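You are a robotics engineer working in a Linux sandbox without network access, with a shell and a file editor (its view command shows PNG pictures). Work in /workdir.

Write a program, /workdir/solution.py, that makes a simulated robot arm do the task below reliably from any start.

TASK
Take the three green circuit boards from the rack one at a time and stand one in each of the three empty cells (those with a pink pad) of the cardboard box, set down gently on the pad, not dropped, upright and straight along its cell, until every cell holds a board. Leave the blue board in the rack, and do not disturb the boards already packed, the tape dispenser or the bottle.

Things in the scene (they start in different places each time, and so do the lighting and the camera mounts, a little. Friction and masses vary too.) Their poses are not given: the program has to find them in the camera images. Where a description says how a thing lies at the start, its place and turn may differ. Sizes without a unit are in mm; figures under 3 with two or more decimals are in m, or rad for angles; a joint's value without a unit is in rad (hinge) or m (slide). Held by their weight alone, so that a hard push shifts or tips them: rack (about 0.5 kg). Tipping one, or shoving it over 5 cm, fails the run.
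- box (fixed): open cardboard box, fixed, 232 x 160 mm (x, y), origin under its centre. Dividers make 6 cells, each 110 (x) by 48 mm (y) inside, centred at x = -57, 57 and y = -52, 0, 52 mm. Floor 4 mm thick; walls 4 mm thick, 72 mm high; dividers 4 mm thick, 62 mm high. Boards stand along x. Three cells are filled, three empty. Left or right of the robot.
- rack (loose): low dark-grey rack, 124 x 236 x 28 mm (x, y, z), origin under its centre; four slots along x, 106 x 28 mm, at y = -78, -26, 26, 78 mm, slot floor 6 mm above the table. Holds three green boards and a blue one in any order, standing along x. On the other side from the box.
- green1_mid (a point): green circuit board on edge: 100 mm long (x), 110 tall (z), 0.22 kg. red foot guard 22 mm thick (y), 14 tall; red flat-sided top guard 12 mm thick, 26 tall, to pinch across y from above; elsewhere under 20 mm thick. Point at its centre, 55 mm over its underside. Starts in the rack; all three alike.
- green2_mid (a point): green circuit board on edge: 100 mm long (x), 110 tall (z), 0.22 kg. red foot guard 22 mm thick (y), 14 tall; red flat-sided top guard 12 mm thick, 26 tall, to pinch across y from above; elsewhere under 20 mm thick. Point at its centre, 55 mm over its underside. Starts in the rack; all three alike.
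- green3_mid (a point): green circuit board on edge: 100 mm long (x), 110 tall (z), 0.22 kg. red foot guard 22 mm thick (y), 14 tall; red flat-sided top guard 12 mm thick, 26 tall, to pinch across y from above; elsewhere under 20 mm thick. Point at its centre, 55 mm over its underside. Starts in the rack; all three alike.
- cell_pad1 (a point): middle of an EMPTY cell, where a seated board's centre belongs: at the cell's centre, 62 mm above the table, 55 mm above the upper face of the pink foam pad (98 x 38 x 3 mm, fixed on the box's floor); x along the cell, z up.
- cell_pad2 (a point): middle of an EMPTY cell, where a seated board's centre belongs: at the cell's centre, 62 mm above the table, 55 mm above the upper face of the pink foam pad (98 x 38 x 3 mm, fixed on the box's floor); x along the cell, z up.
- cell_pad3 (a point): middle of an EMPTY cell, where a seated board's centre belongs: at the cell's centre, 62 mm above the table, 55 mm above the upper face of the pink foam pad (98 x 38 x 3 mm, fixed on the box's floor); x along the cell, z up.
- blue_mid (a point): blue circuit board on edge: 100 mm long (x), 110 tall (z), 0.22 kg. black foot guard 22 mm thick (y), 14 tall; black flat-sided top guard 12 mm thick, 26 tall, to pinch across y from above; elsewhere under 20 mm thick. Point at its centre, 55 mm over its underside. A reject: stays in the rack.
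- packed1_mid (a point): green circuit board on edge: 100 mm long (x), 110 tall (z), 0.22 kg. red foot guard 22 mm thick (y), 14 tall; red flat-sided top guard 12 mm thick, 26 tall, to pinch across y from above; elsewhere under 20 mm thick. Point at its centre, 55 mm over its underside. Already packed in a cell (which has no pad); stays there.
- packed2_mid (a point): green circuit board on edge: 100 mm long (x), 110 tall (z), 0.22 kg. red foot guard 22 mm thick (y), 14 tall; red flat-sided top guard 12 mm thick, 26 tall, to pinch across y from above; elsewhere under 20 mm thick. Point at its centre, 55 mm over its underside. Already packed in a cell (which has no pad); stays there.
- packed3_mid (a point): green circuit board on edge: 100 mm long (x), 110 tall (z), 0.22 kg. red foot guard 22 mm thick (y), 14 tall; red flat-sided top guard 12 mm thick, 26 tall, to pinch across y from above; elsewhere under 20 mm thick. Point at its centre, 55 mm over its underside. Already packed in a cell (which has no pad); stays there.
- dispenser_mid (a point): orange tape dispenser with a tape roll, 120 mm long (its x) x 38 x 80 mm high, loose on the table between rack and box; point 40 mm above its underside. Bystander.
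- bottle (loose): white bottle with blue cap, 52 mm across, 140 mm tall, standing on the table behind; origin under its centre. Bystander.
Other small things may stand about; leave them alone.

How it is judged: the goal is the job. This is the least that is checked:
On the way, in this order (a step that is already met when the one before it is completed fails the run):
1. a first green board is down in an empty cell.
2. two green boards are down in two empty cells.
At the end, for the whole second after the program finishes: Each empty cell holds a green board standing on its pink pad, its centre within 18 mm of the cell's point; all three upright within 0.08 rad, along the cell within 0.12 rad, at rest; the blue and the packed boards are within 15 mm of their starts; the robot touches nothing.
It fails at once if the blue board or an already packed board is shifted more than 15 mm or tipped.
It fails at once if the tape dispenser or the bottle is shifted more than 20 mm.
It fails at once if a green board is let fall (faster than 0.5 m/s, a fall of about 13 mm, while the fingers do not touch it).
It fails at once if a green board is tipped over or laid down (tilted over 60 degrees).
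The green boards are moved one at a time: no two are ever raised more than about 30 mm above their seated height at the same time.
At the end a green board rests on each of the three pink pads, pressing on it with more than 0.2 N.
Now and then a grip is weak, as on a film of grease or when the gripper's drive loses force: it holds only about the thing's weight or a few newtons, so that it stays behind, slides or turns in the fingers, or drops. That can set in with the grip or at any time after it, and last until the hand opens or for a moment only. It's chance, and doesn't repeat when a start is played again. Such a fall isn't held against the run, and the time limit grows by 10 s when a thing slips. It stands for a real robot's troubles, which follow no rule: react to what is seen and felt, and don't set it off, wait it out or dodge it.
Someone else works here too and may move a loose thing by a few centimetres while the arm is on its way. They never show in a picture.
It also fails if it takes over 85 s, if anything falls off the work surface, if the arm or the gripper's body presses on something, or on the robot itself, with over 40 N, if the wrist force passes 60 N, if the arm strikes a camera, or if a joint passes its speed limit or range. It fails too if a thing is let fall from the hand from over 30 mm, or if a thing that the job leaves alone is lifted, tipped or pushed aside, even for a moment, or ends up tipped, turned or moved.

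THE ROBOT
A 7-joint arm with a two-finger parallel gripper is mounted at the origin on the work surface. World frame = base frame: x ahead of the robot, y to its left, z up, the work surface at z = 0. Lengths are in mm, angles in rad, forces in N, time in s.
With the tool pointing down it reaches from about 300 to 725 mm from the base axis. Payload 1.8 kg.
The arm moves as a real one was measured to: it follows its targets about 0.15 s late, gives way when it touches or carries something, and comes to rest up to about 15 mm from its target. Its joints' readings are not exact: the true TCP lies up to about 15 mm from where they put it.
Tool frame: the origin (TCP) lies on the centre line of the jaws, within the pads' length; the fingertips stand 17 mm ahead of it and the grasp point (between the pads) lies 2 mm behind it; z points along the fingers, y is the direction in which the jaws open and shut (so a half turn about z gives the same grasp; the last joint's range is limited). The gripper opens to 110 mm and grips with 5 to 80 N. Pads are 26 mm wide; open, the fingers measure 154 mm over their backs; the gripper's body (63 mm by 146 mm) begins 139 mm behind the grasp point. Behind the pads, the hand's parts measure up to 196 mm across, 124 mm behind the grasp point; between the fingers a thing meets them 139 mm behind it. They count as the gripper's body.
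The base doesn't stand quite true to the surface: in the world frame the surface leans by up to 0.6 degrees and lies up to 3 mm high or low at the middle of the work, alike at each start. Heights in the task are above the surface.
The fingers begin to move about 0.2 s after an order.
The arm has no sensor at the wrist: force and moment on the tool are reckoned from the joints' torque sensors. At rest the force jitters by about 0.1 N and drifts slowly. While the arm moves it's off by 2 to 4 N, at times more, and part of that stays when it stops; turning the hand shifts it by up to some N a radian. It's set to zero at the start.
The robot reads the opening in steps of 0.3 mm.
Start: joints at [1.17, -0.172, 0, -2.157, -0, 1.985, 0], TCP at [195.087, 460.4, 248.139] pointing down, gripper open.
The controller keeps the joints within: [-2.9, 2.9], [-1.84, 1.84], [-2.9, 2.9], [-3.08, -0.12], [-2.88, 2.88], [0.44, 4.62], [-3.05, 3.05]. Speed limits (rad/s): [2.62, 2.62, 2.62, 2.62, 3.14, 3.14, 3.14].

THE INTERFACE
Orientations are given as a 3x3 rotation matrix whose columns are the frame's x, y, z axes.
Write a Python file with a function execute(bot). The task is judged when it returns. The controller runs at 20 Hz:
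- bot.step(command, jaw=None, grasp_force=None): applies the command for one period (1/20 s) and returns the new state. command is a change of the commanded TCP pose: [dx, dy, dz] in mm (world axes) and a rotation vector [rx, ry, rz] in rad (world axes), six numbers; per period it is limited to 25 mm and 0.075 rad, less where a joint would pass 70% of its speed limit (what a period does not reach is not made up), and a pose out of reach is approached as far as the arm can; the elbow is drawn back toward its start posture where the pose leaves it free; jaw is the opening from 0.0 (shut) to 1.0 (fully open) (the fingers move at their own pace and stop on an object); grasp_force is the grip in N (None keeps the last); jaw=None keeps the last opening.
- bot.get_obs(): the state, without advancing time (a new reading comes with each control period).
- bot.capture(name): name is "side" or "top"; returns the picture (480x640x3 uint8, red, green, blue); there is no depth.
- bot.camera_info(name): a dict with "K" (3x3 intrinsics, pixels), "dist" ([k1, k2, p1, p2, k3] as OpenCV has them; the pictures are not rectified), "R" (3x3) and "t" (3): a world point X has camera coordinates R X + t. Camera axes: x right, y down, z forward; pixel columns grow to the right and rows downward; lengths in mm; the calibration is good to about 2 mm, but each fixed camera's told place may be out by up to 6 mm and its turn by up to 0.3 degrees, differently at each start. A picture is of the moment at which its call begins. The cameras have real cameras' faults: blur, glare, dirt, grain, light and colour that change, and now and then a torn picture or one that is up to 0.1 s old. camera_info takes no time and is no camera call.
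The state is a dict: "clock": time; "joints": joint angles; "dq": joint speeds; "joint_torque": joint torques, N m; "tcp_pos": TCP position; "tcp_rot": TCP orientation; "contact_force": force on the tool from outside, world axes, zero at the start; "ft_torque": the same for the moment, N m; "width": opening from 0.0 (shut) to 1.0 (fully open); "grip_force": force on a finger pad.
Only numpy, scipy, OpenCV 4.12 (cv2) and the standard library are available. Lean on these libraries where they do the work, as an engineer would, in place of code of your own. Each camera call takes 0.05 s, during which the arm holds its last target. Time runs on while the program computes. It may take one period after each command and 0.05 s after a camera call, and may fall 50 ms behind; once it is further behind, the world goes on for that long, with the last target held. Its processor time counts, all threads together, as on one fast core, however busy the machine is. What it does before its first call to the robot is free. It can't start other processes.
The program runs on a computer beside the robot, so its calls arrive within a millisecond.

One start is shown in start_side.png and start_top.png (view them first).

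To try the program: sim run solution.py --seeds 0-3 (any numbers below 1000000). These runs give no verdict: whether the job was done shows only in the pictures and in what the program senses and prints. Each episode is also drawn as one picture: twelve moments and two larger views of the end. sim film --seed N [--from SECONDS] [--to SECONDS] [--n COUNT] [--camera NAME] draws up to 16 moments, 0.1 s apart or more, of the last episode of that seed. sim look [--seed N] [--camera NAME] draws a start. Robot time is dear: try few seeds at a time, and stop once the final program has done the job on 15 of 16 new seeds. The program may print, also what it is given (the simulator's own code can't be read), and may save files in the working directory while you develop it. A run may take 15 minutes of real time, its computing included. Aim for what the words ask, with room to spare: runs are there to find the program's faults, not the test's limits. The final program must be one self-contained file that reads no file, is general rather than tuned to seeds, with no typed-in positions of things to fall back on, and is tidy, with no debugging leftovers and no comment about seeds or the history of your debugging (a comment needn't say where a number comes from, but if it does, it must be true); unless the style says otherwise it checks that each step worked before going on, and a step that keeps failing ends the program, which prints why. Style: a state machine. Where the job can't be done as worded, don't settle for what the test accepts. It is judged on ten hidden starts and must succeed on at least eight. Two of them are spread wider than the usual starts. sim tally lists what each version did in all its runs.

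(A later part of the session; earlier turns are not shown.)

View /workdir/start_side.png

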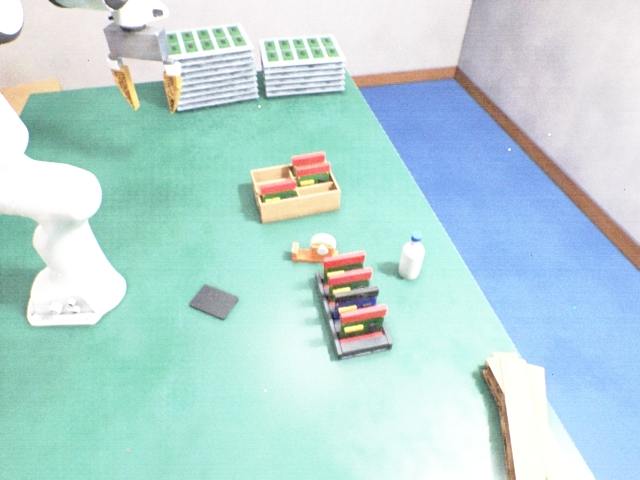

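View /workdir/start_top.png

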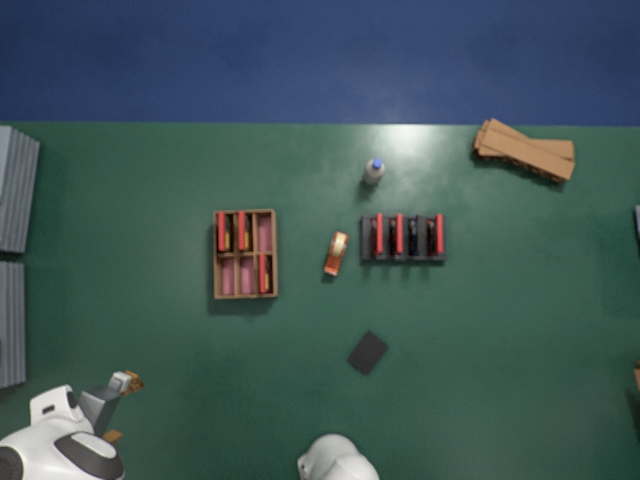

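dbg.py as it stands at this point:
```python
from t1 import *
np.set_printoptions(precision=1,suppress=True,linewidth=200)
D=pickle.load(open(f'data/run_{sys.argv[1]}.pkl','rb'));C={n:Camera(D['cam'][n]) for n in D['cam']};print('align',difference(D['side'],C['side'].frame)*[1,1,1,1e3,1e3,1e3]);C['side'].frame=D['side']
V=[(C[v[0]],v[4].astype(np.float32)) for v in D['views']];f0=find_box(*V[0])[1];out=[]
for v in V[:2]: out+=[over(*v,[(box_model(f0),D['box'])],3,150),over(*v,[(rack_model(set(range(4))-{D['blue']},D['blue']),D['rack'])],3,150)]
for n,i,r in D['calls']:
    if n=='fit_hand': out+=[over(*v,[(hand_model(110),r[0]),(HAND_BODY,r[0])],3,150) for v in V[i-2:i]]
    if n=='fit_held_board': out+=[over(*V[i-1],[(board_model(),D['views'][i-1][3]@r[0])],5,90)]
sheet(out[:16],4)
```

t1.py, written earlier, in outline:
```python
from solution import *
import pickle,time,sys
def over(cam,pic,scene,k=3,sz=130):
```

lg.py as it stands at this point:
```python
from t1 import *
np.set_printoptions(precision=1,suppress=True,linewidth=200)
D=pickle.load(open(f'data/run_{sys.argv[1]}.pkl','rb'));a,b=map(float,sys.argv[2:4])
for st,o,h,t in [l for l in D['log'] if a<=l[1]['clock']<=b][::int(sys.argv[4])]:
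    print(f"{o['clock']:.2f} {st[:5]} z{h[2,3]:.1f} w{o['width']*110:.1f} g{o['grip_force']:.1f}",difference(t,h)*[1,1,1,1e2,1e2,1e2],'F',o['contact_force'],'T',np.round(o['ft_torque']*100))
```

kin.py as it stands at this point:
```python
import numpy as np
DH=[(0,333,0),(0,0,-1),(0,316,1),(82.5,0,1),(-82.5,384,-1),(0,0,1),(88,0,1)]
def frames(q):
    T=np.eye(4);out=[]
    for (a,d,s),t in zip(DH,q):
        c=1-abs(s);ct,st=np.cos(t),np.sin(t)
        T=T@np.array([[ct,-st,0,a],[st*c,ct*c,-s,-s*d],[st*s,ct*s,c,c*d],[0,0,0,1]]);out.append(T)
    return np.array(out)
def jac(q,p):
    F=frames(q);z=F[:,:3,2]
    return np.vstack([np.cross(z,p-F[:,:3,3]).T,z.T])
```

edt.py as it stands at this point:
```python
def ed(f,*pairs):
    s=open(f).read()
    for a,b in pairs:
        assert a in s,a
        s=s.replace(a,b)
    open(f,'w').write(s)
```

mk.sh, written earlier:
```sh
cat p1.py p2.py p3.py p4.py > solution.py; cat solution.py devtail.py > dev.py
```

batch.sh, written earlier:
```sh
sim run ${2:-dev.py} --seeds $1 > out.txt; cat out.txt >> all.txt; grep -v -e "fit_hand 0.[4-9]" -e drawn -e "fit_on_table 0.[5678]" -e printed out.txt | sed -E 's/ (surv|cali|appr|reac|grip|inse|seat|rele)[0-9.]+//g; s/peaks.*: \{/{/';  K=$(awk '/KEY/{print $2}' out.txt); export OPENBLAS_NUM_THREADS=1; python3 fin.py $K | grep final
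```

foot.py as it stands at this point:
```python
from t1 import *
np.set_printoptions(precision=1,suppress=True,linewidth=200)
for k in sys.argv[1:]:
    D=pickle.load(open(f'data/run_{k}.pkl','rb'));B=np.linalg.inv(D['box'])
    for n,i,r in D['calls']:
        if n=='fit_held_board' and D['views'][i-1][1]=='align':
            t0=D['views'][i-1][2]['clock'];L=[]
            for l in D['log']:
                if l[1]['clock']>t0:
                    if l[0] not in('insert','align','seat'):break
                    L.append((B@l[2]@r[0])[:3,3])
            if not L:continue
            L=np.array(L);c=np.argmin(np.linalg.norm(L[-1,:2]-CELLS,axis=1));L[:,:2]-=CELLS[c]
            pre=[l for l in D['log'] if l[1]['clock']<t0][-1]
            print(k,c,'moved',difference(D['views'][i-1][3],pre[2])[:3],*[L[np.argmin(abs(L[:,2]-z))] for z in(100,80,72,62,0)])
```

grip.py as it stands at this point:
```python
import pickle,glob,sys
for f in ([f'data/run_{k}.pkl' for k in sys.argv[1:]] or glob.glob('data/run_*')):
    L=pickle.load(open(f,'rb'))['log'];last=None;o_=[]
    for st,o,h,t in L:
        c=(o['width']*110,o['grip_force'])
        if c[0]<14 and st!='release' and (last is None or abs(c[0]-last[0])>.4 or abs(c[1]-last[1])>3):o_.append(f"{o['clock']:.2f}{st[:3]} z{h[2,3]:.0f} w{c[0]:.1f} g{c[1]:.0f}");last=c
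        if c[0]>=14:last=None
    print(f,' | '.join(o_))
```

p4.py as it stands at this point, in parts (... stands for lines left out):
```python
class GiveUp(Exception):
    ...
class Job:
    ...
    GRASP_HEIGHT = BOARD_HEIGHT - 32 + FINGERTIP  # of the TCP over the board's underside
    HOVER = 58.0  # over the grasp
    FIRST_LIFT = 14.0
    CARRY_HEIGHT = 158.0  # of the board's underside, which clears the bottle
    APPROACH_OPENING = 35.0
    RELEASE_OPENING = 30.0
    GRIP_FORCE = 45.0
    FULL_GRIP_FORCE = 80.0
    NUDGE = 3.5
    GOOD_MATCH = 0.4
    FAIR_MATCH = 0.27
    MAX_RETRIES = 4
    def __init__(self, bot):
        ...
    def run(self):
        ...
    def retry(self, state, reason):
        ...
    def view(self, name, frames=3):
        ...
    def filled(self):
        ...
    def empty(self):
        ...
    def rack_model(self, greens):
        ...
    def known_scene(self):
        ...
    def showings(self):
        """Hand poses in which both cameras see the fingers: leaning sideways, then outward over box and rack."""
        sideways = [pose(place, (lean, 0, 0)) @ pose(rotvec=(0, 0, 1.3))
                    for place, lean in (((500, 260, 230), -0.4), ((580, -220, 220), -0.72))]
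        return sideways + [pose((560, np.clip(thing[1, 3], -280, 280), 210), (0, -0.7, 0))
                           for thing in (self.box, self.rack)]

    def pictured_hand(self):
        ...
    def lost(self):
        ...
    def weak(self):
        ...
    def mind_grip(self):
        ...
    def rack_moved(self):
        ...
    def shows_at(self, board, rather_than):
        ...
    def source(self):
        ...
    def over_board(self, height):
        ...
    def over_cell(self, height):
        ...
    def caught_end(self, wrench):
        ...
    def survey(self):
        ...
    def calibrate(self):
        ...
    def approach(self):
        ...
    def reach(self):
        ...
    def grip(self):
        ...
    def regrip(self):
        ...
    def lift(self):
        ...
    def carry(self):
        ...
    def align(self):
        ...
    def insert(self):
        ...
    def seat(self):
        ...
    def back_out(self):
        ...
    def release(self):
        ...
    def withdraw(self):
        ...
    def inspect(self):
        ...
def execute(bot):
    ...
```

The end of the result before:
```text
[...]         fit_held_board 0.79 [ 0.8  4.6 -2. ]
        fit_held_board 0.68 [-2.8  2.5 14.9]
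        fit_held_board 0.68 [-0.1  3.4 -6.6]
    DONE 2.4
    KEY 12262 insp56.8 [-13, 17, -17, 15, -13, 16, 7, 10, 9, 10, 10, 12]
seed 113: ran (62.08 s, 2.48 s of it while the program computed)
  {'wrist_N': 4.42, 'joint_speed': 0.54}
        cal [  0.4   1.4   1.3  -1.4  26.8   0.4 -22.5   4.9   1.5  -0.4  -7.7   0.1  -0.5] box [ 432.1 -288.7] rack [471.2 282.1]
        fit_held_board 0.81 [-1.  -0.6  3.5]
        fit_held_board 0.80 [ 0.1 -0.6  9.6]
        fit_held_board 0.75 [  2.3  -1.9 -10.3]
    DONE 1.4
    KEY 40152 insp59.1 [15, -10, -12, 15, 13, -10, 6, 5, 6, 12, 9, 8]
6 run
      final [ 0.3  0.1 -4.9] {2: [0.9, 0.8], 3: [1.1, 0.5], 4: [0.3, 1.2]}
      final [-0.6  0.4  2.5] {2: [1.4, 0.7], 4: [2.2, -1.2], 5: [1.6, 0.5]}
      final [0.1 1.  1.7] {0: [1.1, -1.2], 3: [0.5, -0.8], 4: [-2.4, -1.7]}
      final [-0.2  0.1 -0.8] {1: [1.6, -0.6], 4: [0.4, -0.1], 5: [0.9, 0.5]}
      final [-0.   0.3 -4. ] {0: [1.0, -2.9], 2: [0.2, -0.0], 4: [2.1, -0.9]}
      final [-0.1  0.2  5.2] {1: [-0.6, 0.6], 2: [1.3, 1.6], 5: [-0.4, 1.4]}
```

```bash
cd /workdir; export OPENBLAS_NUM_THREADS=1; python3 dbg.py 34355; cp a.png b.png; python3 foot.py 34355; cat > ba.py <<'E'
from t1 import *
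out=[]
for k in sys.argv[1:]:
    D=pickle.load(open(f'data/run_{k}.pkl','rb'));a,b=[blur(v[4].astype(np.float32),1)[100:380,130:510] for v in(D['views'][0],[v for v in D['views'] if v[0]=='top'][-1])]
    a,b=a[...,0],b[...,0];b*=np.median(a/(b+1));out.append(np.dstack([b,b,a]).clip(0,255).astype(np.uint8));cv2.putText(out[-1],k,(5,15),0,.5,(0,255,255))
    dq=np.abs([l[1]['dq'] for l in D['log']])/([2.62]*4+[3.14]*3);i,j=np.unravel_index(dq.argmax(),dq.shape);print(k,dq.max().round(2),j+1,D['log'][i][0],round(D['log'][i][1]['clock'],1),'q4min',min(l[1]['joints'][3] for l in D['log']).round(2))
sheet(out,5)
E
python3 ba.py 31223 6832 18836 34355 14615 12262 40152 5647 25143 18024 25040 3401 37245 2023 3650 13416 15251 30318 10895 32537
```

View /workdir/b.png

View /workdir/a.png

```text
align [-16.5  11.7  -8.   -1.6   5.   -6.3]
34355 4 moved [ 0.1 -0.1 -0. ] [-1.4  0.7 98.9] [-1.   0.3 80.6] [-0.7  0.4 71.6] [-0.3 -0.1 62.6] [0.5 0.2 6.2]
34355 0 moved [-0.1  0.2 -0.1] [-1.2  1.  99.6] [-0.   0.3 80.7] [-0.2  0.  71.8] [-0.3 -0.1 62.8] [0.3 0.1 6. ]
34355 3 moved [-0.   0.2  0. ] [ -0.2  -0.2 100.2] [ 0.   0.1 78.9] [-0.2  0.  72.2] [-0.2 -0.1 63. ] [ 0.1 -0.4  6.4]
31223 0.57 3 calibrate 11.4 q4min -2.77
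6832 0.57 3 calibrate 10.8 q4min -2.77
18836 0.52 3 calibrate 10.6 q4min -2.78
34355 0.69 1 approach 14.4 q4min -2.71
14615 0.58 3 calibrate 10.7 q4min -2.77
12262 0.51 3 calibrate 10.6 q4min -2.8
40152 0.54 3 calibrate 11.3 q4min -2.76
5647 0.55 4 approach 10.5 q4min -2.83
25143 0.55 4 approach 11.1 q4min -2.83
18024 0.55 4 approach 10.4 q4min -2.85
25040 0.4 2 inspect 52.3 q4min -2.83
3401 0.56 4 approach 10.8 q4min -2.81
37245 0.55 4 approach 10.4 q4min -2.82
2023 0.54 4 approach 10.5 q4min -2.83
3650 0.62 4 approach 10.4 q4min -2.82
13416 0.52 4 approach 36.9 q4min -2.83
15251 0.45 7 approach 23.0 q4min -2.84
30318 0.48 7 approach 10.3 q4min -2.86
10895 0.66 4 approach 10.1 q4min -2.83
32537 0.47 2 inspect 50.9 q4min -2.81
```

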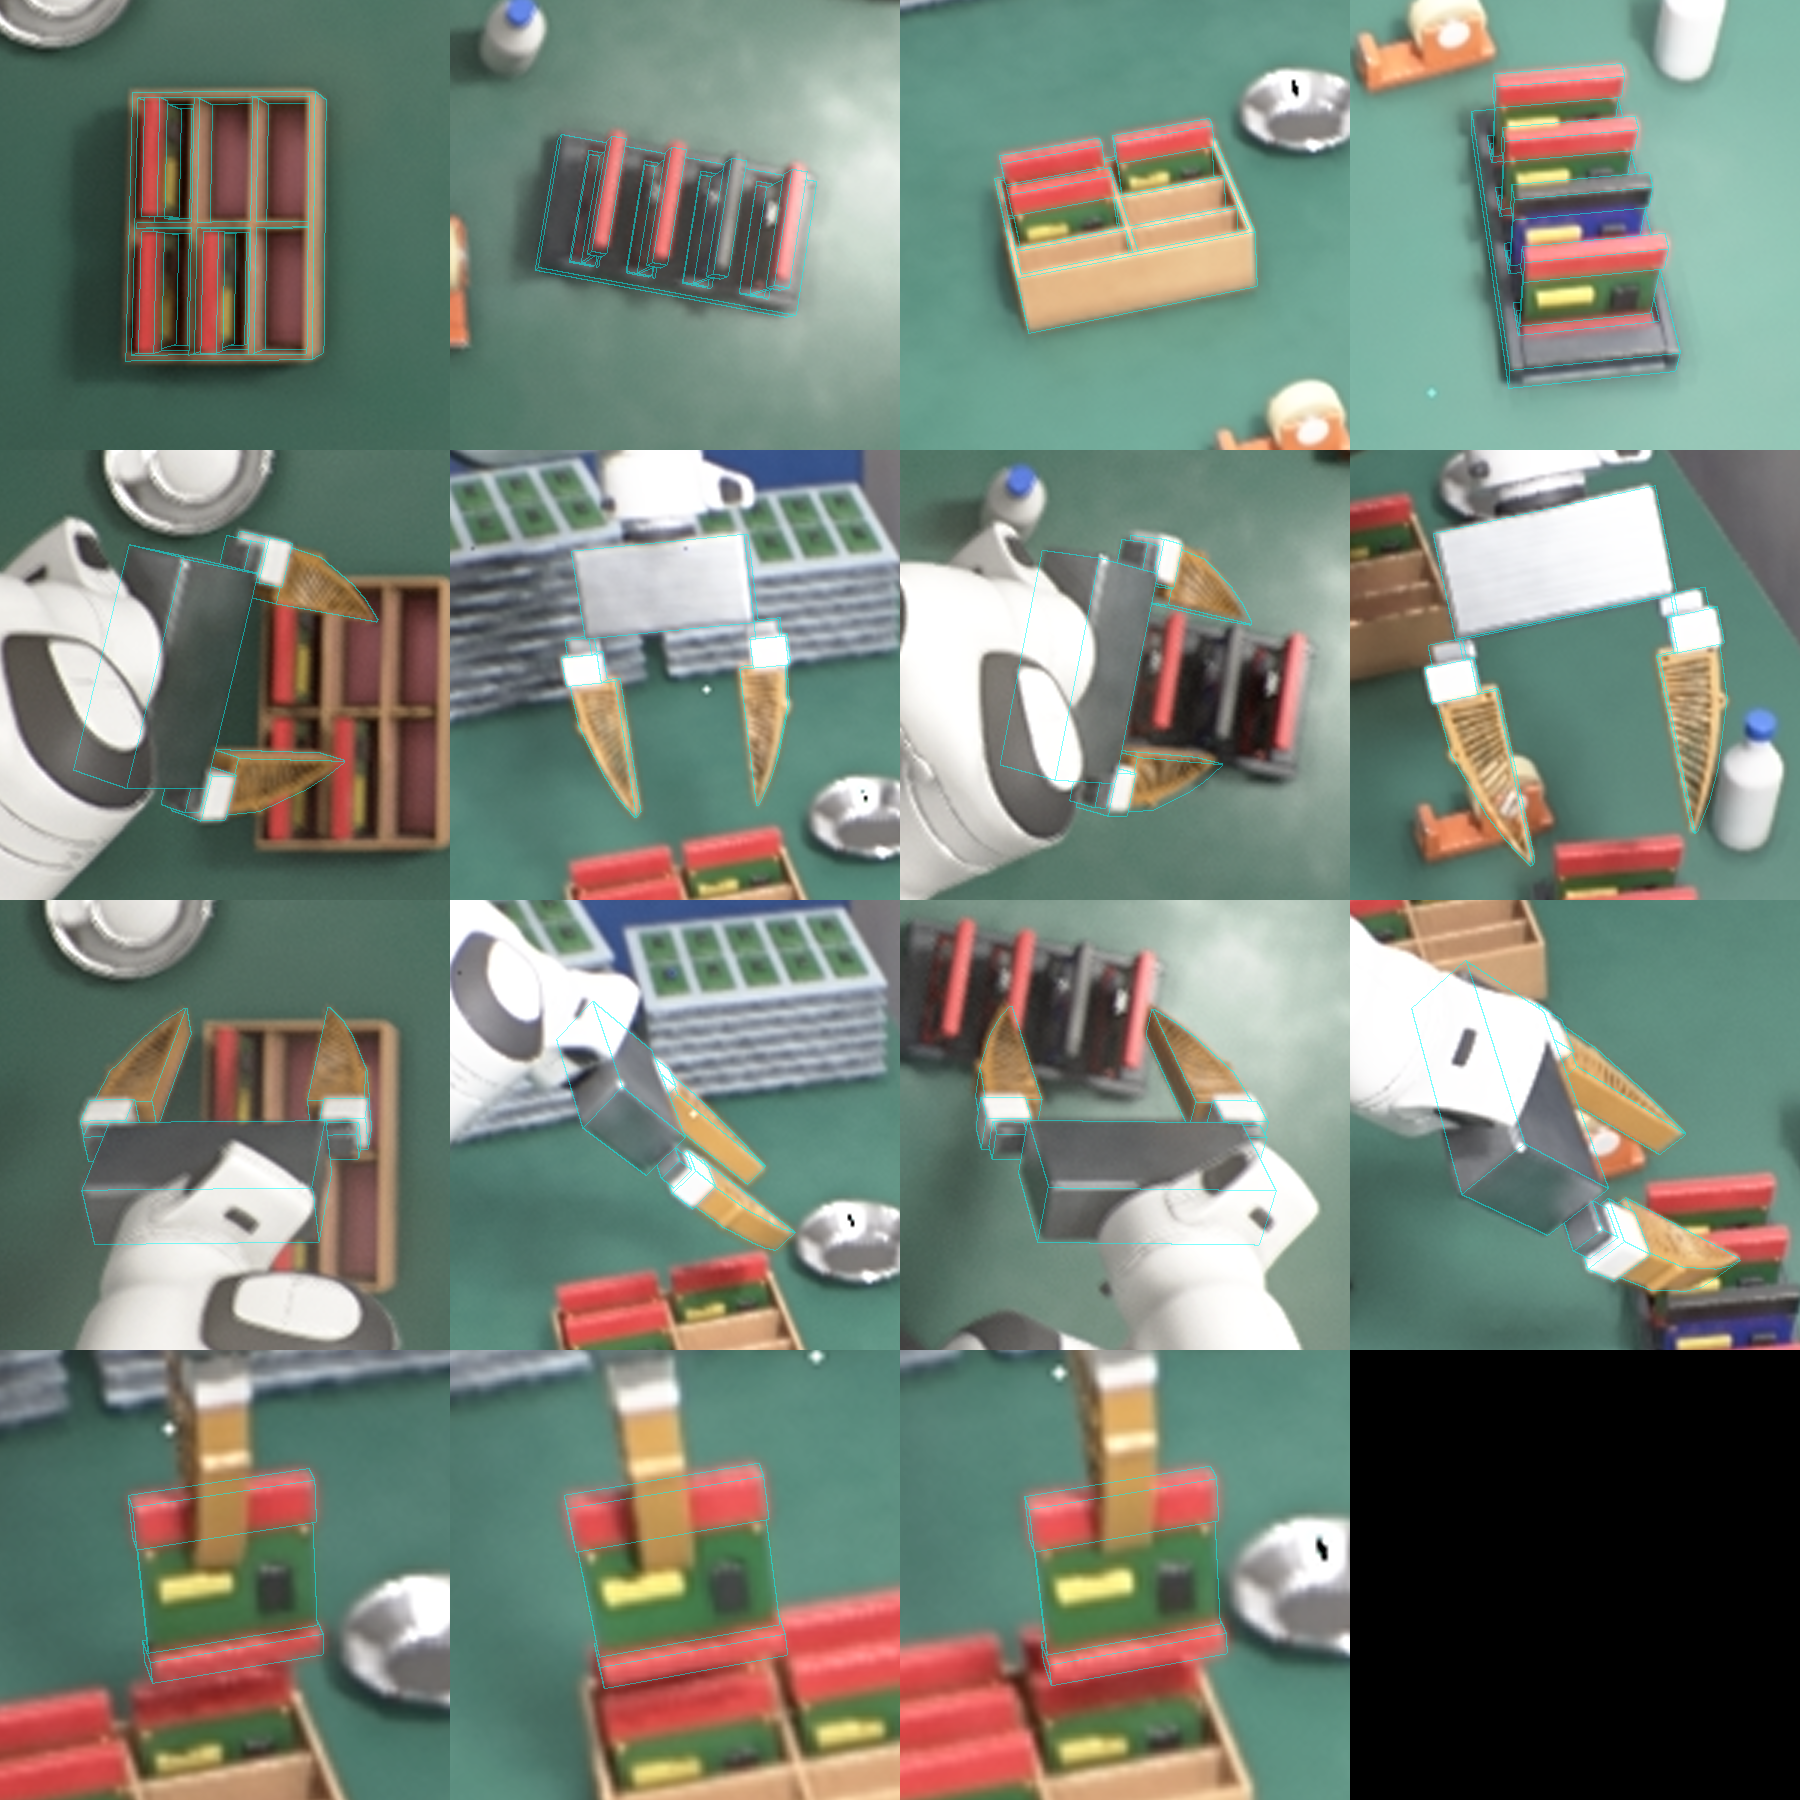

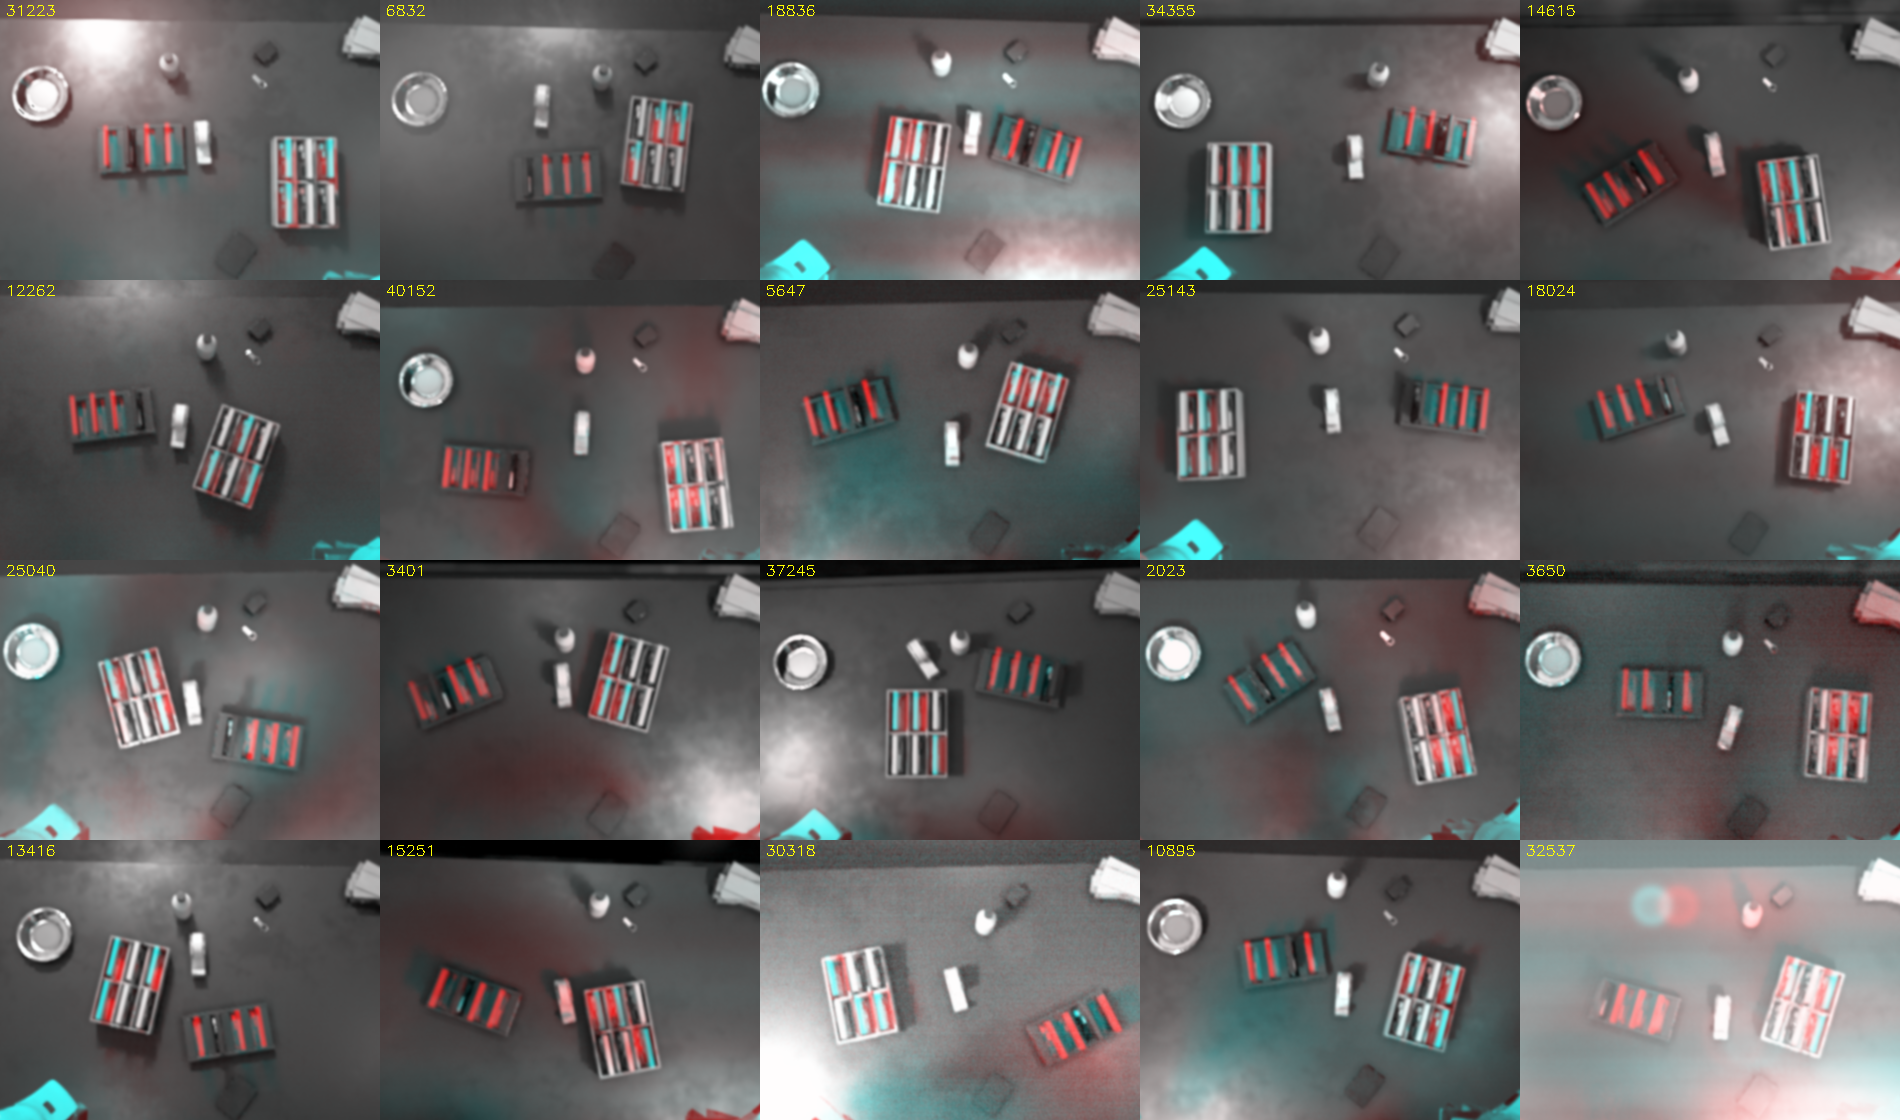

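```bash
cd /workdir; python3 lg.py 34355 13.2 19 3; echo; python3 lg.py 34355 30 34 3; python3 -c "
import pickle,numpy as np
np.set_printoptions(precision=2,suppress=True,linewidth=200)
for l in pickle.load(open('data/run_34355.pkl','rb'))['log'][130:230:3]:print(l[0],round(l[1]['clock'],2),l[1]['joints'],l[1]['dq'])"
```

```text
13.24 calib z210.4 w110.1 g0.0 [-1.7  0.4 -0.4 -1.9  0.6  0. ] F [-2.1 -0.6 -0.6] T [ 15. 117. -21.]
13.93 appro z215.3 w110.1 g0.0 [-2.3  2.5 -5.3 -2.1  1.3  0.4] F [-2.4 -1.3  0. ] T [ 16. 113. -21.]
14.08 appro z209.7 w100.9 g0.0 [-0.2 -6.6 -2.7 -3.3  3.2  0.1] F [-3.1 -0.5 -0.7] T [ 26. 120. -13.]
14.23 appro z200.9 w46.4 g0.0 [  2.2 -16.1  -1.3  -4.4   6.2  -1.3] F [-3.1  1.1 -0.2] T [ 26.  98. -14.]
14.38 appro z186.2 w35.6 g0.0 [  3.2 -18.5   3.3  -4.8   8.7  -3.3] F [-3.4 -1.1 -0.7] T [ -7.  74. -39.]
14.53 appro z183.2 w35.0 g0.0 [ -1.8 -20.4  -2.3  -2.5  10.9  -4.3] F [-2.7 -1.6 -2. ] T [ 32.  42. -34.]
14.68 appro z189.0 w35.0 g0.0 [ -2.  -16.8 -13.7   1.6   9.1  -3.7] F [-2.2  0.8  1.1] T [  8.  15. -29.]
14.83 appro z188.2 w35.0 g0.0 [  5.2 -12.7 -19.4   3.7   8.6  -3.2] F [-4.5  1.5  1. ] T [-14. -10. -40.]
14.98 appro z181.0 w35.0 g0.0 [  7.6 -10.2 -18.6   3.6   8.5  -3. ] F [-4.5  0.9  1.1] T [-21. -46. -48.]
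15.13 appro z168.3 w35.0 g0.0 [ 3.4 -9.6 -9.2  1.6  6.4 -2. ] F [-3.6  0.6  1.3] T [-36. -67. -46.]
15.28 appro z156.4 w35.0 g0.0 [-0.9 -8.2  2.6 -0.3  3.6 -0.6] F [-2.8  0.4  0.1] T [-24. -61. -41.]
15.43 appro z154.4 w35.0 g0.0 [-0.6 -5.9  4.6 -0.5  2.2  0.3] F [-3.6 -0.3  0.3] T [-15. -57. -44.]
15.58 appro z158.7 w35.0 g0.0 [-0.  -4.5  0.3  0.5  1.1  0.3] F [-2.9  0.5  0.8] T [ -6. -52. -36.]
15.73 appro z161.2 w35.0 g0.0 [ 1.2 -2.9 -2.2  1.2  0.2 -0.4] F [-3.1  0.9  0.8] T [-10. -55. -34.]
15.88 appro z160.7 w35.0 g0.0 [ 2.  -0.3 -1.7  1.  -0.2 -0.9] F [-3.5  1.4  0.8] T [-31. -59. -34.]
16.03 appro z159.2 w35.0 g0.0 [ 1.5  0.3 -0.2  0.2 -0.1 -1.3] F [-3.6  1.4  0.9] T [-36. -63. -36.]
16.33 reach z158.0 w35.0 g0.0 [-1.  -1.1  0.5 -0.8  0.3 -0.5] F [-2.9  1.3  1.3] T [-32. -50. -28.]
16.48 reach z154.4 w35.0 g0.0 [-1.2  0.1 -0.4  0.3  0.   0.9] F [-2.9  1.3  1.4] T [-27. -55. -32.]
16.63 reach z145.9 w35.0 g0.0 [ 0.9  0.  -0.9  0.6 -0.7  1.3] F [-3.2  0.5  1.3] T [-12. -56. -36.]
16.78 reach z134.8 w35.0 g0.0 [ 1.9  0.9 -0.3  0.5 -0.9  1.2] F [-2.6  1.   1.5] T [-31. -50. -26.]
16.93 reach z123.5 w35.0 g0.0 [ 1.5  1.   0.5  0.2 -0.6  0.9] F [-3.7  1.   1.4] T [-32. -68. -40.]
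17.08 reach z113.0 w35.0 g0.0 [ 0.7  0.4  0.8 -0.  -0.3  0.5] F [-3.5  0.6  1.4] T [-25. -67. -40.]
17.23 reach z104.1 w35.0 g0.0 [ 0.1 -0.3  2.  -0.1 -0.1  0.3] F [-2.9 -0.4  1.2] T [-10. -55. -38.]
17.38 reach z98.9 w35.0 g0.2 [-0.5 -0.3  2.9 -0.1  0.1  0.1] F [-3.2 -1.   1.1] T [ -7. -54. -40.]
17.53 reach z97.5 w35.0 g0.1 [-0.9 -0.2  3.5 -0.1  0.3  0. ] F [-3.  -1.2  1. ] T [ -0. -45. -39.]
17.68 reach z98.4 w35.0 g0.1 [-1.6 -0.2  2.6 -0.   0.6 -0.1] F [-2.8 -1.1  0.6] T [  1. -44. -36.]
17.83 reach z100.1 w35.0 g0.1 [-2.4 -0.5  0.9 -0.1  1.  -0.1] F [-3.4 -0.6  0.7] T [ -4. -54. -42.]
18.20 grip z101.6 w35.0 g0.1 [ 0.4 -1.3 -0.6 -0.3  0.2 -0.2] F [-3.1 -1.1 -0.2] T [ 14. -51. -43.]
18.35 grip z101.8 w25.8 g0.0 [ 0.8 -1.5 -0.8 -0.3  0.1 -0.2] F [-3.3 -1.  -0.2] T [ 22. -54. -46.]
18.50 grip z101.6 w9.7 g44.9 [ 1.9  0.9 -0.6  0.3 -0.2 -0.2] F [-3.2 -1.8 -0.6] T [-23. -60. -47.]
18.65 grip z101.6 w9.7 g44.9 [ 1.9  0.9 -0.6  0.3 -0.2 -0.2] F [-3.2 -1.8 -0.5] T [-25. -55. -47.]
18.80 lift z101.7 w9.7 g44.9 [ 2.   0.5 -0.2  0.3 -0.2 -0.2] F [-2.7 -2.2 -2.9] T [-60. -58. -43.]
18.95 lift z105.5 w9.7 g44.9 [ 3.5  0.5  0.5 -0.1 -0.4 -0. ] F [-3.3 -2.8 -4.1] T [-11. -36. -44.]

30.00 appro z166.4 w35.0 g0.0 [ -0.1 -10.2  -1.2   0.6  -1.2  -0.1] F [-3.4  0.8  0.9] T [-13. -71. -38.]
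30.15 appro z163.5 w35.0 g0.0 [ 0.6 -7.   0.7  0.1 -1.  -0.1] F [-3.1  0.5 -0.2] T [-34. -51. -28.]
30.30 appro z163.7 w35.0 g0.0 [ 4.8 -8.7 -0.5  0.1 -0.9 -0.5] F [-4.5  1.8  1.2] T [-25. -64. -39.]
30.45 appro z164.6 w35.0 g0.0 [ 4.5 -8.6 -2.5  0.3 -0.1 -0.4] F [-2.5  0.7  1.6] T [-17. -52. -30.]
30.60 appro z165.2 w35.0 g0.0 [ 5.2 -5.9 -4.1  1.5  0.7 -0.3] F [-2.4  0.1  0.8] T [ -6. -46. -31.]
30.75 appro z166.1 w35.0 g0.0 [ 6.7 -0.4 -5.9  2.5  0.9 -0.2] F [-3.5  0.5  0.6] T [-43. -68. -37.]
30.90 appro z165.8 w35.0 g0.0 [ 7.5  2.8 -6.3  2.4  1.1 -0.1] F [-4.7 -2.2 -0. ] T [  7. -71. -57.]
31.05 appro z163.6 w35.0 g0.0 [ 5.9  3.3 -4.5  1.8  0.9 -0.1] F [-3.3 -1.7 -0.3] T [  7. -54. -43.]
31.20 appro z160.8 w35.0 g0.0 [ 2.7  5.3 -1.8  0.7  0.4  0.1] F [-3.2 -1.8 -0.3] T [  1. -57. -43.]
31.35 appro z158.6 w35.0 g0.0 [ 0.4  1.9  0.4 -0.3 -0.2 -0.2] F [-2.5 -1.2 -1.3] T [ 42. -41. -38.]
31.70 reach z158.0 w35.0 g0.0 [-0.8  0.8  1.  -0.1 -0.4 -0.7] F [-3.4 -1.3 -1.5] T [ 39. -48. -46.]
31.85 reach z157.3 w35.0 g0.0 [-0.8  1.9  0.2  0.3 -0.4 -0.8] F [-3.1 -1.3 -1. ] T [ 34. -48. -43.]
32.00 reach z152.3 w35.0 g0.0 [ 1.   1.3 -0.8  0.6 -1.  -0.7] F [-3.9 -0.7 -0.6] T [ 22. -60. -48.]
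32.15 reach z143.6 w35.0 g0.0 [ 1.4 -0.2 -2.1  0.5 -1.1 -0.5] F [-3.9 -0.2 -0.4] T [ 21. -63. -48.]
32.30 reach z132.1 w35.0 g0.0 [ 1.  -0.2 -1.1  0.2 -0.8 -0.3] F [-4.6 -0.5  0.4] T [  4. -82. -60.]
32.45 reach z120.9 w35.0 g0.0 [ 0.5 -0.2 -0.4 -0.1 -0.5 -0.1] F [-4.6 -1.2  0.2] T [ 20. -78. -60.]
32.60 reach z110.9 w35.0 g0.0 [ 0.2 -0.5  0.  -0.3 -0.2 -0. ] F [-3.2 -0.3  0.4] T [ -2. -55. -40.]
32.75 reach z103.2 w35.0 g0.0 [ 0.1 -0.9  1.2 -0.4  0.  -0. ] F [-4.2 -0.4 -0.1] T [  3. -70. -53.]
32.90 reach z99.1 w35.0 g0.0 [-0.2 -1.2  2.  -0.4  0.2 -0. ] F [-4.4 -0.2  0.4] T [ -6. -75. -54.]
33.05 reach z98.4 w35.0 g0.0 [-0.4 -0.8  2.6 -0.3  0.2 -0. ] F [-4.3 -0.1  1.1] T [ -5. -76. -54.]
33.20 reach z98.4 w35.0 g0.0 [-0.4 -0.8  2.6 -0.3  0.3 -0. ] F [-4.4 -0.3  0.9] T [ -9. -76. -54.]
33.35 reach z98.4 w35.0 g0.0 [-0.4 -0.8  2.6 -0.3  0.2 -0. ] F [-4.3 -0.1  1.1] T [ -8. -76. -53.]
33.65 grip z98.4 w35.0 g0.0 [-0.4 -0.8  2.6 -0.3  0.2 -0. ] F [-4.3 -0.2  1.1] T [ -9. -75. -53.]
33.80 grip z98.5 w10.9 g20.2 [-0.4 -0.6  2.5 -0.3  0.3 -0. ] F [-3.8  0.4  0.6] T [-22. -83. -56.]
33.95 grip z98.4 w9.7 g44.9 [-0.4  0.3  2.6  0.   0.3 -0.1] F [-4.7 -0.5 -1.7] T [ -6. -74. -58.]
calibrate 9.58 [ 0.27 -0.11  0.22 -2.41 -0.99  2.81  1.36] [-0.    0.09  0.09  0.08 -0.42  0.    0.72]
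calibrate 9.73 [ 0.27 -0.1   0.23 -2.41 -1.01  2.82  1.4 ] [-0.03  0.01 -0.    0.01 -0.    0.02  0.01]
calibrate 9.88 [ 0.27 -0.1   0.22 -2.41 -1.01  2.82  1.4 ] [ 0.   -0.   -0.01  0.    0.    0.01 -0.  ]
calibrate 10.59 [ 0.27 -0.1   0.22 -2.41 -1.01  2.82  1.4 ] [ 0.  0. -0. -0. -0.  0.  0.]
calibrate 10.74 [ 0.27 -0.1   0.22 -2.41 -1.03  2.82  1.4 ] [-0.    0.   -0.11 -0.03 -0.12 -0.    0.  ]
calibrate 10.89 [ 0.27 -0.1   0.18 -2.42 -1.03  2.83  1.39] [-0.05 -0.09 -0.35 -0.21  0.    0.22 -0.25]
calibrate 11.04 [ 0.24 -0.13  0.12 -2.47 -1.03  2.89  1.32] [-0.29 -0.29 -0.56 -0.44  0.    0.54 -0.63]
calibrate 11.19 [ 0.19 -0.18  0.02 -2.55 -1.02  2.98  1.2 ] [-0.31 -0.36 -0.78 -0.53  0.16  0.62 -1.03]
calibrate 11.34 [ 0.16 -0.23 -0.11 -2.62 -0.97  3.06  1.02] [-0.01 -0.28 -0.97 -0.44  0.52  0.47 -1.38]
calibrate 11.49 [ 0.18 -0.27 -0.27 -2.68 -0.88  3.12  0.79] [ 0.37 -0.17 -1.22 -0.27  0.72  0.29 -1.56]
calibrate 11.64 [ 0.26 -0.29 -0.46 -2.7  -0.77  3.15  0.58] [ 0.67 -0.13 -1.24 -0.09  0.63  0.08 -1.28]
calibrate 11.79 [ 0.37 -0.31 -0.64 -2.71 -0.69  3.15  0.4 ] [ 0.69 -0.14 -1.13  0.    0.53  0.   -1.07]
calibrate 11.94 [ 0.46 -0.33 -0.79 -2.7  -0.61  3.15  0.25] [ 0.47 -0.11 -0.86  0.12  0.45 -0.04 -0.9 ]
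calibrate 12.09 [ 0.53 -0.34 -0.92 -2.68 -0.54  3.14  0.12] [ 0.53 -0.12 -0.89  0.19  0.47 -0.13 -0.92]
calibrate 12.24 [ 0.61 -0.36 -1.06 -2.64 -0.48  3.12 -0.02] [ 0.52 -0.17 -0.89  0.24  0.41 -0.18 -0.88]
calibrate 12.39 [ 0.69 -0.39 -1.19 -2.6  -0.42  3.08 -0.15] [ 0.49 -0.22 -0.84  0.31  0.34 -0.24 -0.81]
calibrate 12.54 [ 0.75 -0.43 -1.29 -2.56 -0.38  3.05 -0.25] [ 0.36 -0.22 -0.56  0.24  0.25 -0.21 -0.58]
calibrate 12.69 [ 0.8  -0.46 -1.36 -2.53 -0.34  3.03 -0.32] [ 0.25 -0.15 -0.27  0.1   0.22 -0.1  -0.35]
calibrate 12.84 [ 0.82 -0.47 -1.37 -2.53 -0.31  3.02 -0.36] [ 0.08 -0.03  0.01 -0.    0.2  -0.01 -0.16]
calibrate 12.99 [ 0.83 -0.47 -1.37 -2.53 -0.28  3.02 -0.38] [ 0.03  0.    0.   -0.    0.19  0.   -0.16]
calibrate 13.14 [ 0.83 -0.47 -1.37 -2.53 -0.26  3.02 -0.4 ] [-0.   -0.    0.    0.    0.17 -0.   -0.16]
calibrate 13.29 [ 0.83 -0.47 -1.37 -2.53 -0.23  3.02 -0.43] [-0.   -0.    0.03 -0.    0.17 -0.   -0.15]
approach 13.98 [ 0.83 -0.47 -1.37 -2.53 -0.19  3.02 -0.45] [ 0.06  0.07 -0.    0.    0.21 -0.06  0.  ]
approach 14.13 [ 0.85 -0.44 -1.37 -2.51 -0.15  2.98 -0.45] [ 0.25  0.28 -0.11  0.32  0.34 -0.54 -0.  ]
approach 14.28 [ 0.95 -0.38 -1.45 -2.42 -0.09  2.85 -0.45] [ 1.19  0.51 -1.1   0.85  0.42 -1.06 -0.  ]
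approach 14.43 [ 1.19 -0.31 -1.67 -2.29 -0.06  2.71 -0.44] [ 1.8   0.35 -1.68  0.85 -0.03 -0.85  0.35]
approach 14.58 [ 1.43 -0.29 -1.89 -2.16 -0.15  2.57 -0.33] [ 1.29 -0.03 -1.1   0.83 -0.92 -0.96  0.96]
approach 14.73 [ 1.57 -0.31 -2.01 -2.05 -0.27  2.43 -0.2 ] [ 0.75 -0.33 -0.59  0.73 -0.78 -0.97  0.71]
approach 14.88 [ 1.69 -0.39 -2.09 -1.92 -0.38  2.28 -0.1 ] [ 0.75 -0.67 -0.48  0.94 -0.72 -1.07  0.56]
approach 15.03 [ 1.79 -0.5  -2.14 -1.78 -0.48  2.12 -0.03] [ 0.61 -0.79 -0.26  0.94 -0.53 -0.91  0.39]
approach 15.18 [ 1.86 -0.61 -2.16 -1.66 -0.55  2.02  0.01] [ 0.25 -0.57 -0.    0.53 -0.33 -0.44  0.23]
approach 15.33 [ 1.87 -0.67 -2.16 -1.61 -0.58  1.98  0.04] [ 0.   -0.22  0.1   0.18 -0.19 -0.2   0.13]
approach 15.48 [ 1.87 -0.69 -2.14 -1.59 -0.61  1.95  0.06] [-0.   -0.07  0.11  0.12 -0.16 -0.19  0.1 ]
approach 15.63 [ 1.87 -0.7  -2.13 -1.58 -0.63  1.92  0.07] [-0.03 -0.07  0.12  0.08 -0.15 -0.16  0.03]
```

```bash
cd /workdir; export OPENBLAS_NUM_THREADS=1; cat > emu.py <<'E'
from t1 import *
from kin import frames
import glob
np.set_printoptions(precision=2,suppress=True,linewidth=200)
Q0=np.array([1.17,-.172,0,-2.157,0,1.985,0]);TOOL=pose((0,0,331.3),(np.pi,0,0))
def step(q,T,g,w):
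    for it in range(2):
        F=frames(q);H=F[-1]@TOOL;z=F[:,:3,2];J=np.vstack([np.cross(z,H[:3,3]-F[:,:3,3]).T,z.T]);P=J.T@np.linalg.inv(J@J.T)
        e=np.r_[T[:3,3]-H[:3,3],cv2.Rodrigues(T[:3,:3]@H[:3,:3].T)[0].ravel()]
        q=q+P@e+(0 if it else g*(np.eye(7)-P@J)@(w*(Q0-q)))
    return q
if __name__=='__main__':
  for f in glob.glob('data/run_*'):
    L=pickle.load(open(f,'rb'))['log'];q=np.array([l[1]['joints'] for l in L]);i=q[:,2].argmin();print(f[9:-4],round(q[i,2],2),L[i][0],round(L[i][1]['clock']),end=' | ')
  for k in(34355,40152):
    L=pickle.load(open(f'data/run_{k}.pkl','rb'))['log'];print()
    for w in(np.ones(7),np.array([0,1,1,1,1,1,0]),np.array([1,1,1,1,1,1,0])):
      r=[]
      for g in(.005,.01,.02,.03,.05,.1):
        q=Q0.copy();E=[]
        for l in L:q=step(q,reported_pose(l[1]),g,w);E.append(q[2]-l[1]['joints'][2])
        r.append(np.sqrt(np.mean(np.square(E))))
      print(k,w,np.array(r))
E
python3 emu.py
```

```text
25143 -0.48 approach 11 | 1769 -0.41 calibrate 6 | 6832 -0.65 calibrate 10 | 2023 -0.41 calibrate 6 | 31223 -0.55 calibrate 9 | 30318 -0.78 approach 11 | 13416 -0.41 calibrate 6 | 3401 -0.41 calibrate 6 | 25040 -0.42 approach 11 | 12262 -0.47 calibrate 10 | 18024 -0.41 calibrate 6 | 33863 -0.42 calibrate 6 | 14615 -0.66 calibrate 10 | 19008 -0.69 calibrate 8 | 34355 -2.16 approach 15 | 32537 -0.41 calibrate 6 | 18836 -1.18 calibrate 12 | 19376 -0.69 calibrate 8 | 15251 -0.41 calibrate 6 | 5647 -0.41 calibrate 6 | 37245 -0.41 calibrate 6 | 40152 -0.55 carry 52 | 19084 -0.58 approach 26 | 3650 -0.41 calibrate 6 | 10895 -0.41 calibrate 6 | 
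34355 [1. 1. 1. 1. 1. 1. 1.] [0.39 0.3  0.26 0.25 0.26 0.27]
34355 [0 1 1 1 1 1 0] [0.4  0.25 0.1  0.03 0.07 1.16]
34355 [1 1 1 1 1 1 0] [0.44 0.33 0.27 0.27 0.27 0.28]

40152 [1. 1. 1. 1. 1. 1. 1.] [0.49 0.55 0.57 0.58 0.59 0.61]
40152 [0 1 1 1 1 1 0] [0.38 0.25 0.11 0.02 0.09 0.2 ]
40152 [1 1 1 1 1 1 0] [0.47 0.52 0.54 0.55 0.57 0.61]
```

```bash
cd /workdir; export OPENBLAS_NUM_THREADS=1; cat > mc.py <<'E'
from emu import *
from multiprocessing import Pool
W=np.array([0,1,1,1,1,1,0])
def path(q,T,G,hold):
    tw=difference(G,T);n=int(max(np.linalg.norm(tw[:3]),320*np.linalg.norm(tw[3:]))/20)+8;Q=[]
    for i in range(n+hold):q=step(q,displaced(T,tw*min(1,(i+1)/n)),.03,W);Q.append(q)
    return Q
def trial(a):
    sd,(x,yc,tilt)=a;r=np.random.default_rng(sd);s=r.choice([-1,1])
    while 1:
        box,rack=[pose((r.uniform(400,660),k*r.uniform(70,380),0),(0,0,r.uniform(-.6,.6))) for k in(s,-s)]
        if max(np.linalg.norm(transform(box,[(*c,0) for c in CELLS]),axis=1).max(),np.linalg.norm(transform(rack,[(*c,0) for c in SLOTS]),axis=1).max())<740:break
    P=[pose(p,(l,0,0))@pose(rotvec=(0,0,1.3)) for p,l in(((500,260,230),-.4),((580,-220,220),-.72))]+[pose((x,np.clip(t[1,3],-yc,yc),215),(0,-tilt,0)) for t in(box,rack)]
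    for i in range(2):
        a=rack@pose((*SLOTS[r.integers(4)],101));b=box@pose((*CELLS[r.integers(6)],101));P+=[raised(a,58),a,raised(a,152),raised(b,152),b,raised(b,73)]
        if i==0:P+=[pose((290,np.copysign(280,b[1,3]),280))]
    q=Q0;T=frames(q)[-1]@TOOL;M=[];A=[]
    for G in P:Q=path(q,T,G,12);q=Q[-1];T=G;M.append(np.abs(np.array(Q)[:,2]).max());A+=Q
    A=np.array(A);return max(M[:5]),max(M[5:10]),max(M[10:]),A[:,3].min(),A[:,3].max(),np.abs(np.diff(A,axis=0)).max()*20
for v in((560,280,.7),(620,250,.68),(660,230,.65),(700,230,.7)):
    R=np.array(Pool(4).map(trial,[(i,v) for i in range(160)]));print(v,'95%',np.percentile(R,95,axis=0),'max',R.max(0),'q4min',R[:,3].min())
E
python3 mc.py
```

```text
(560, 280, 0.7) 95% [ 2.18  2.04  1.99 -2.75 -1.01  3.62] max [ 2.24  2.08  2.12 -2.75 -0.95  8.47] q4min -2.819052330868431
(620, 250, 0.68) 95% [ 2.19  2.05  2.   -2.59 -1.01  3.3 ] max [ 2.26  2.1   2.12 -2.59 -0.95  9.22] q4min -2.819026498453042
(660, 230, 0.65) 95% [ 0.46  0.46  0.63 -2.44 -1.05  2.74] max [ 0.47  0.58  0.78 -2.44 -0.95  2.84] q4min -2.8187452422741854
(700, 230, 0.7) 95% [ 0.43  0.52  0.62 -2.42 -1.05  3.06] max [ 0.43  0.63  0.77 -2.39 -0.95  3.32] q4min -2.818476406289189
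```

```bash
cd /workdir; export OPENBLAS_NUM_THREADS=1; python3 - <<'E'
from edt import ed
ed('p4.py',("(500, 260, 230)","(440, 260, 220)"),("        return sideways + [pose((560, np.clip(thing[1, 3], -280, 280), 210), (0, -0.7, 0))","        # Leaning outward any nearer the base could swing the shoulder into its other posture.\n        return sideways + [pose((675, np.clip(thing[1, 3], -230, 230), 215), (0, -0.65, 0))"))
ed('mc.py',("(500,260,230)","(440,260,220)"),("((560,280,.7),(620,250,.68),(660,230,.65),(700,230,.7))","((675,230,.65),)"),("range(160)","range(400)"))
E
python3 mc.py; sh mk.sh; sh batch.sh 109-110; cat dev.py faults.py > devf.py; cat >> devf.py <<'E'
PLANS={33863:{('lift',1):('stay',),('insert',1):('nudge',-7),('reach',3):('rack',5,-20,0)},
1769:{('insert',1):('nudge',7),('insert',3):('nudge',-8),('approach',3):('rack',-30,-25,-.2)}}
E
sh batch.sh 1-2 devf.py
```

```text
(675, 230, 0.65) 95% [ 0.42  0.47  0.64 -2.41 -1.06  2.62] max [ 0.42  0.73  0.77 -2.39 -0.95  2.83] q4min -2.828415389924509
seed 109: ran (58.84 s, 2.59 s of it while the program computed)
  {'wrist_N': 3.92, 'joint_speed': 0.5}
        cal [  0.2   4.6  -0.4   2.4  27.6  -0.1 -15.8  -4.   -8.   -1.4  -4.4   1.2   4.1] box [516.5  93.4] rack [ 565.6 -241.7]
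        fit_held_board 0.80 [-1.1 -0.1 -7.4]
        fit_held_board 0.76 [ -0.7   0.6 -11.4]
        fit_held_board 0.73 [-0.8  0.2 -7.7]
    DONE -0.2
    KEY 18836 insp55.2 [22, 12, -15, 17, -10, -16, 8, 6, 9, 10, 12, 7]
seed 110: ran (60.72 s, 2.92 s of it while the program computed)
  {'wrist_N': 4.18, 'joint_speed': 0.59}
        cal [ -1.9   1.8   1.8  -3.9  24.5  -1.1 -15.4 -11.3  -0.4  -1.1 -11.2   0.8  -0.9] box [466.2 280.9] rack [ 601.4 -241.9]
        fit_held_board 0.70 [1.5 3.5 8.5]
        fit_held_board 0.68 [2.4 5.1 4.9]
        fit_held_board 0.71 [ 1.4 -2.1 13. ]
    DONE -0.9
    KEY 34355 insp57.3 [-18, 20, 18, -10, -19, 23, 14, 12, 14, 14, 15, 11]
2 run
      final [-0.4  0.3  1.4] {2: [1.3, -0.2], 4: [2.8, -0.7], 5: [1.7, 1.2]}
      final [0.2 0.7 2.2] {0: [0.5, -0.0], 3: [-0.9, -0.9], 4: [-0.1, -1.6]}
seed 1: ran (74.48 s, 3.02 s of it while the program computed)
  {'wrist_N': 10.49, 'joint_speed': 0.64}
        cal [  1.5   2.1   1.1  -7.9  32.7   3.4 -23.1  -2.2   8.    3.2  -4.4   0.5  -3.2] box [617.3 188.5] rack [ 472.1 -190.1]
    INJECT lift ('stay',)
    18.4 s: the board stayed behind
        fit_held_board 0.68 [  2.   -0.1 -18.2]
    INJECT insert ('nudge', -7)
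    28.1 s: the board caught on the cell's rim
        fit_held_board 0.68 [-4.7 -0.3 54.7]
    INJECT reach ('rack', 5, -20, 0)
    39.5 s: the rack is not where it was
        fit_held_board 0.67 [  0.7  -1.4 -18.6]
        fit_held_board 0.56 [ -0.4   0.4 -11.9]
    DONE 0.4
    KEY 33863 regr18.6 back28.1 with39.7 insp41.0 insp70.9 [-17, 19, 15, 18, -15, -17, 7, 35, 12, 9, 10, 12, 12, 7]
seed 2: ran (76.34 s, 2.89 s of it while the program computed)
  {'wrist_N': 5.48, 'joint_speed': 0.62}
        fit_hand 0.30 [ -1.7  -5.7   8.3 -46.5  16.2  -5.6]
        cal [  0.4   4.7   1.9   9.4  21.    0.  -12.6   2.4   0.6  -3.4  -5.6  -2.5  -0.1] box [ 571.5 -227.3] rack [466.3 222.2]
        fit_held_board 0.75 [  2.7   3.4 -11.1]
    INJECT insert ('nudge', 7)
    23.3 s: the board caught on the cell's rim
        fit_held_board 0.69 [  7.9   0.9 -85.8]
        fit_held_board 0.76 [  2.5  -0.2 -10.4]
    INJECT insert ('nudge', -8)
    42.0 s: the board caught on the cell's rim
        fit_held_board 0.71 [  0.9  -0.2 -13. ]
    46.1 s: the board caught on the cell's rim
        fit_held_board 0.72 [0.4 0.  2.7]
    INJECT approach ('rack', -30, -25, -0.2)
    55.7 s: the rack is not where it was
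        fit_held_board 0.66 [  2.7  -2.2 -18.8]
    DONE 4.3
    KEY 1769 back23.3 back42.0 back46.1 with55.9 insp56.7 insp72.7 [18, 17, 6, -12, -11, -11, 3, 7, 69, 12, 6, 4, 12, 11, 6]
2 run
      final [-0.2  0.5  0. ] {0: [0.1, -0.8], 4: [-2.8, 0.7], 5: [-4.5, 0.6]}
      final [ 0.6 -1.   2.9] {3: [0.3, 2.8], 4: [-2.1, 3.0], 5: [1.3, 6.1]}
```

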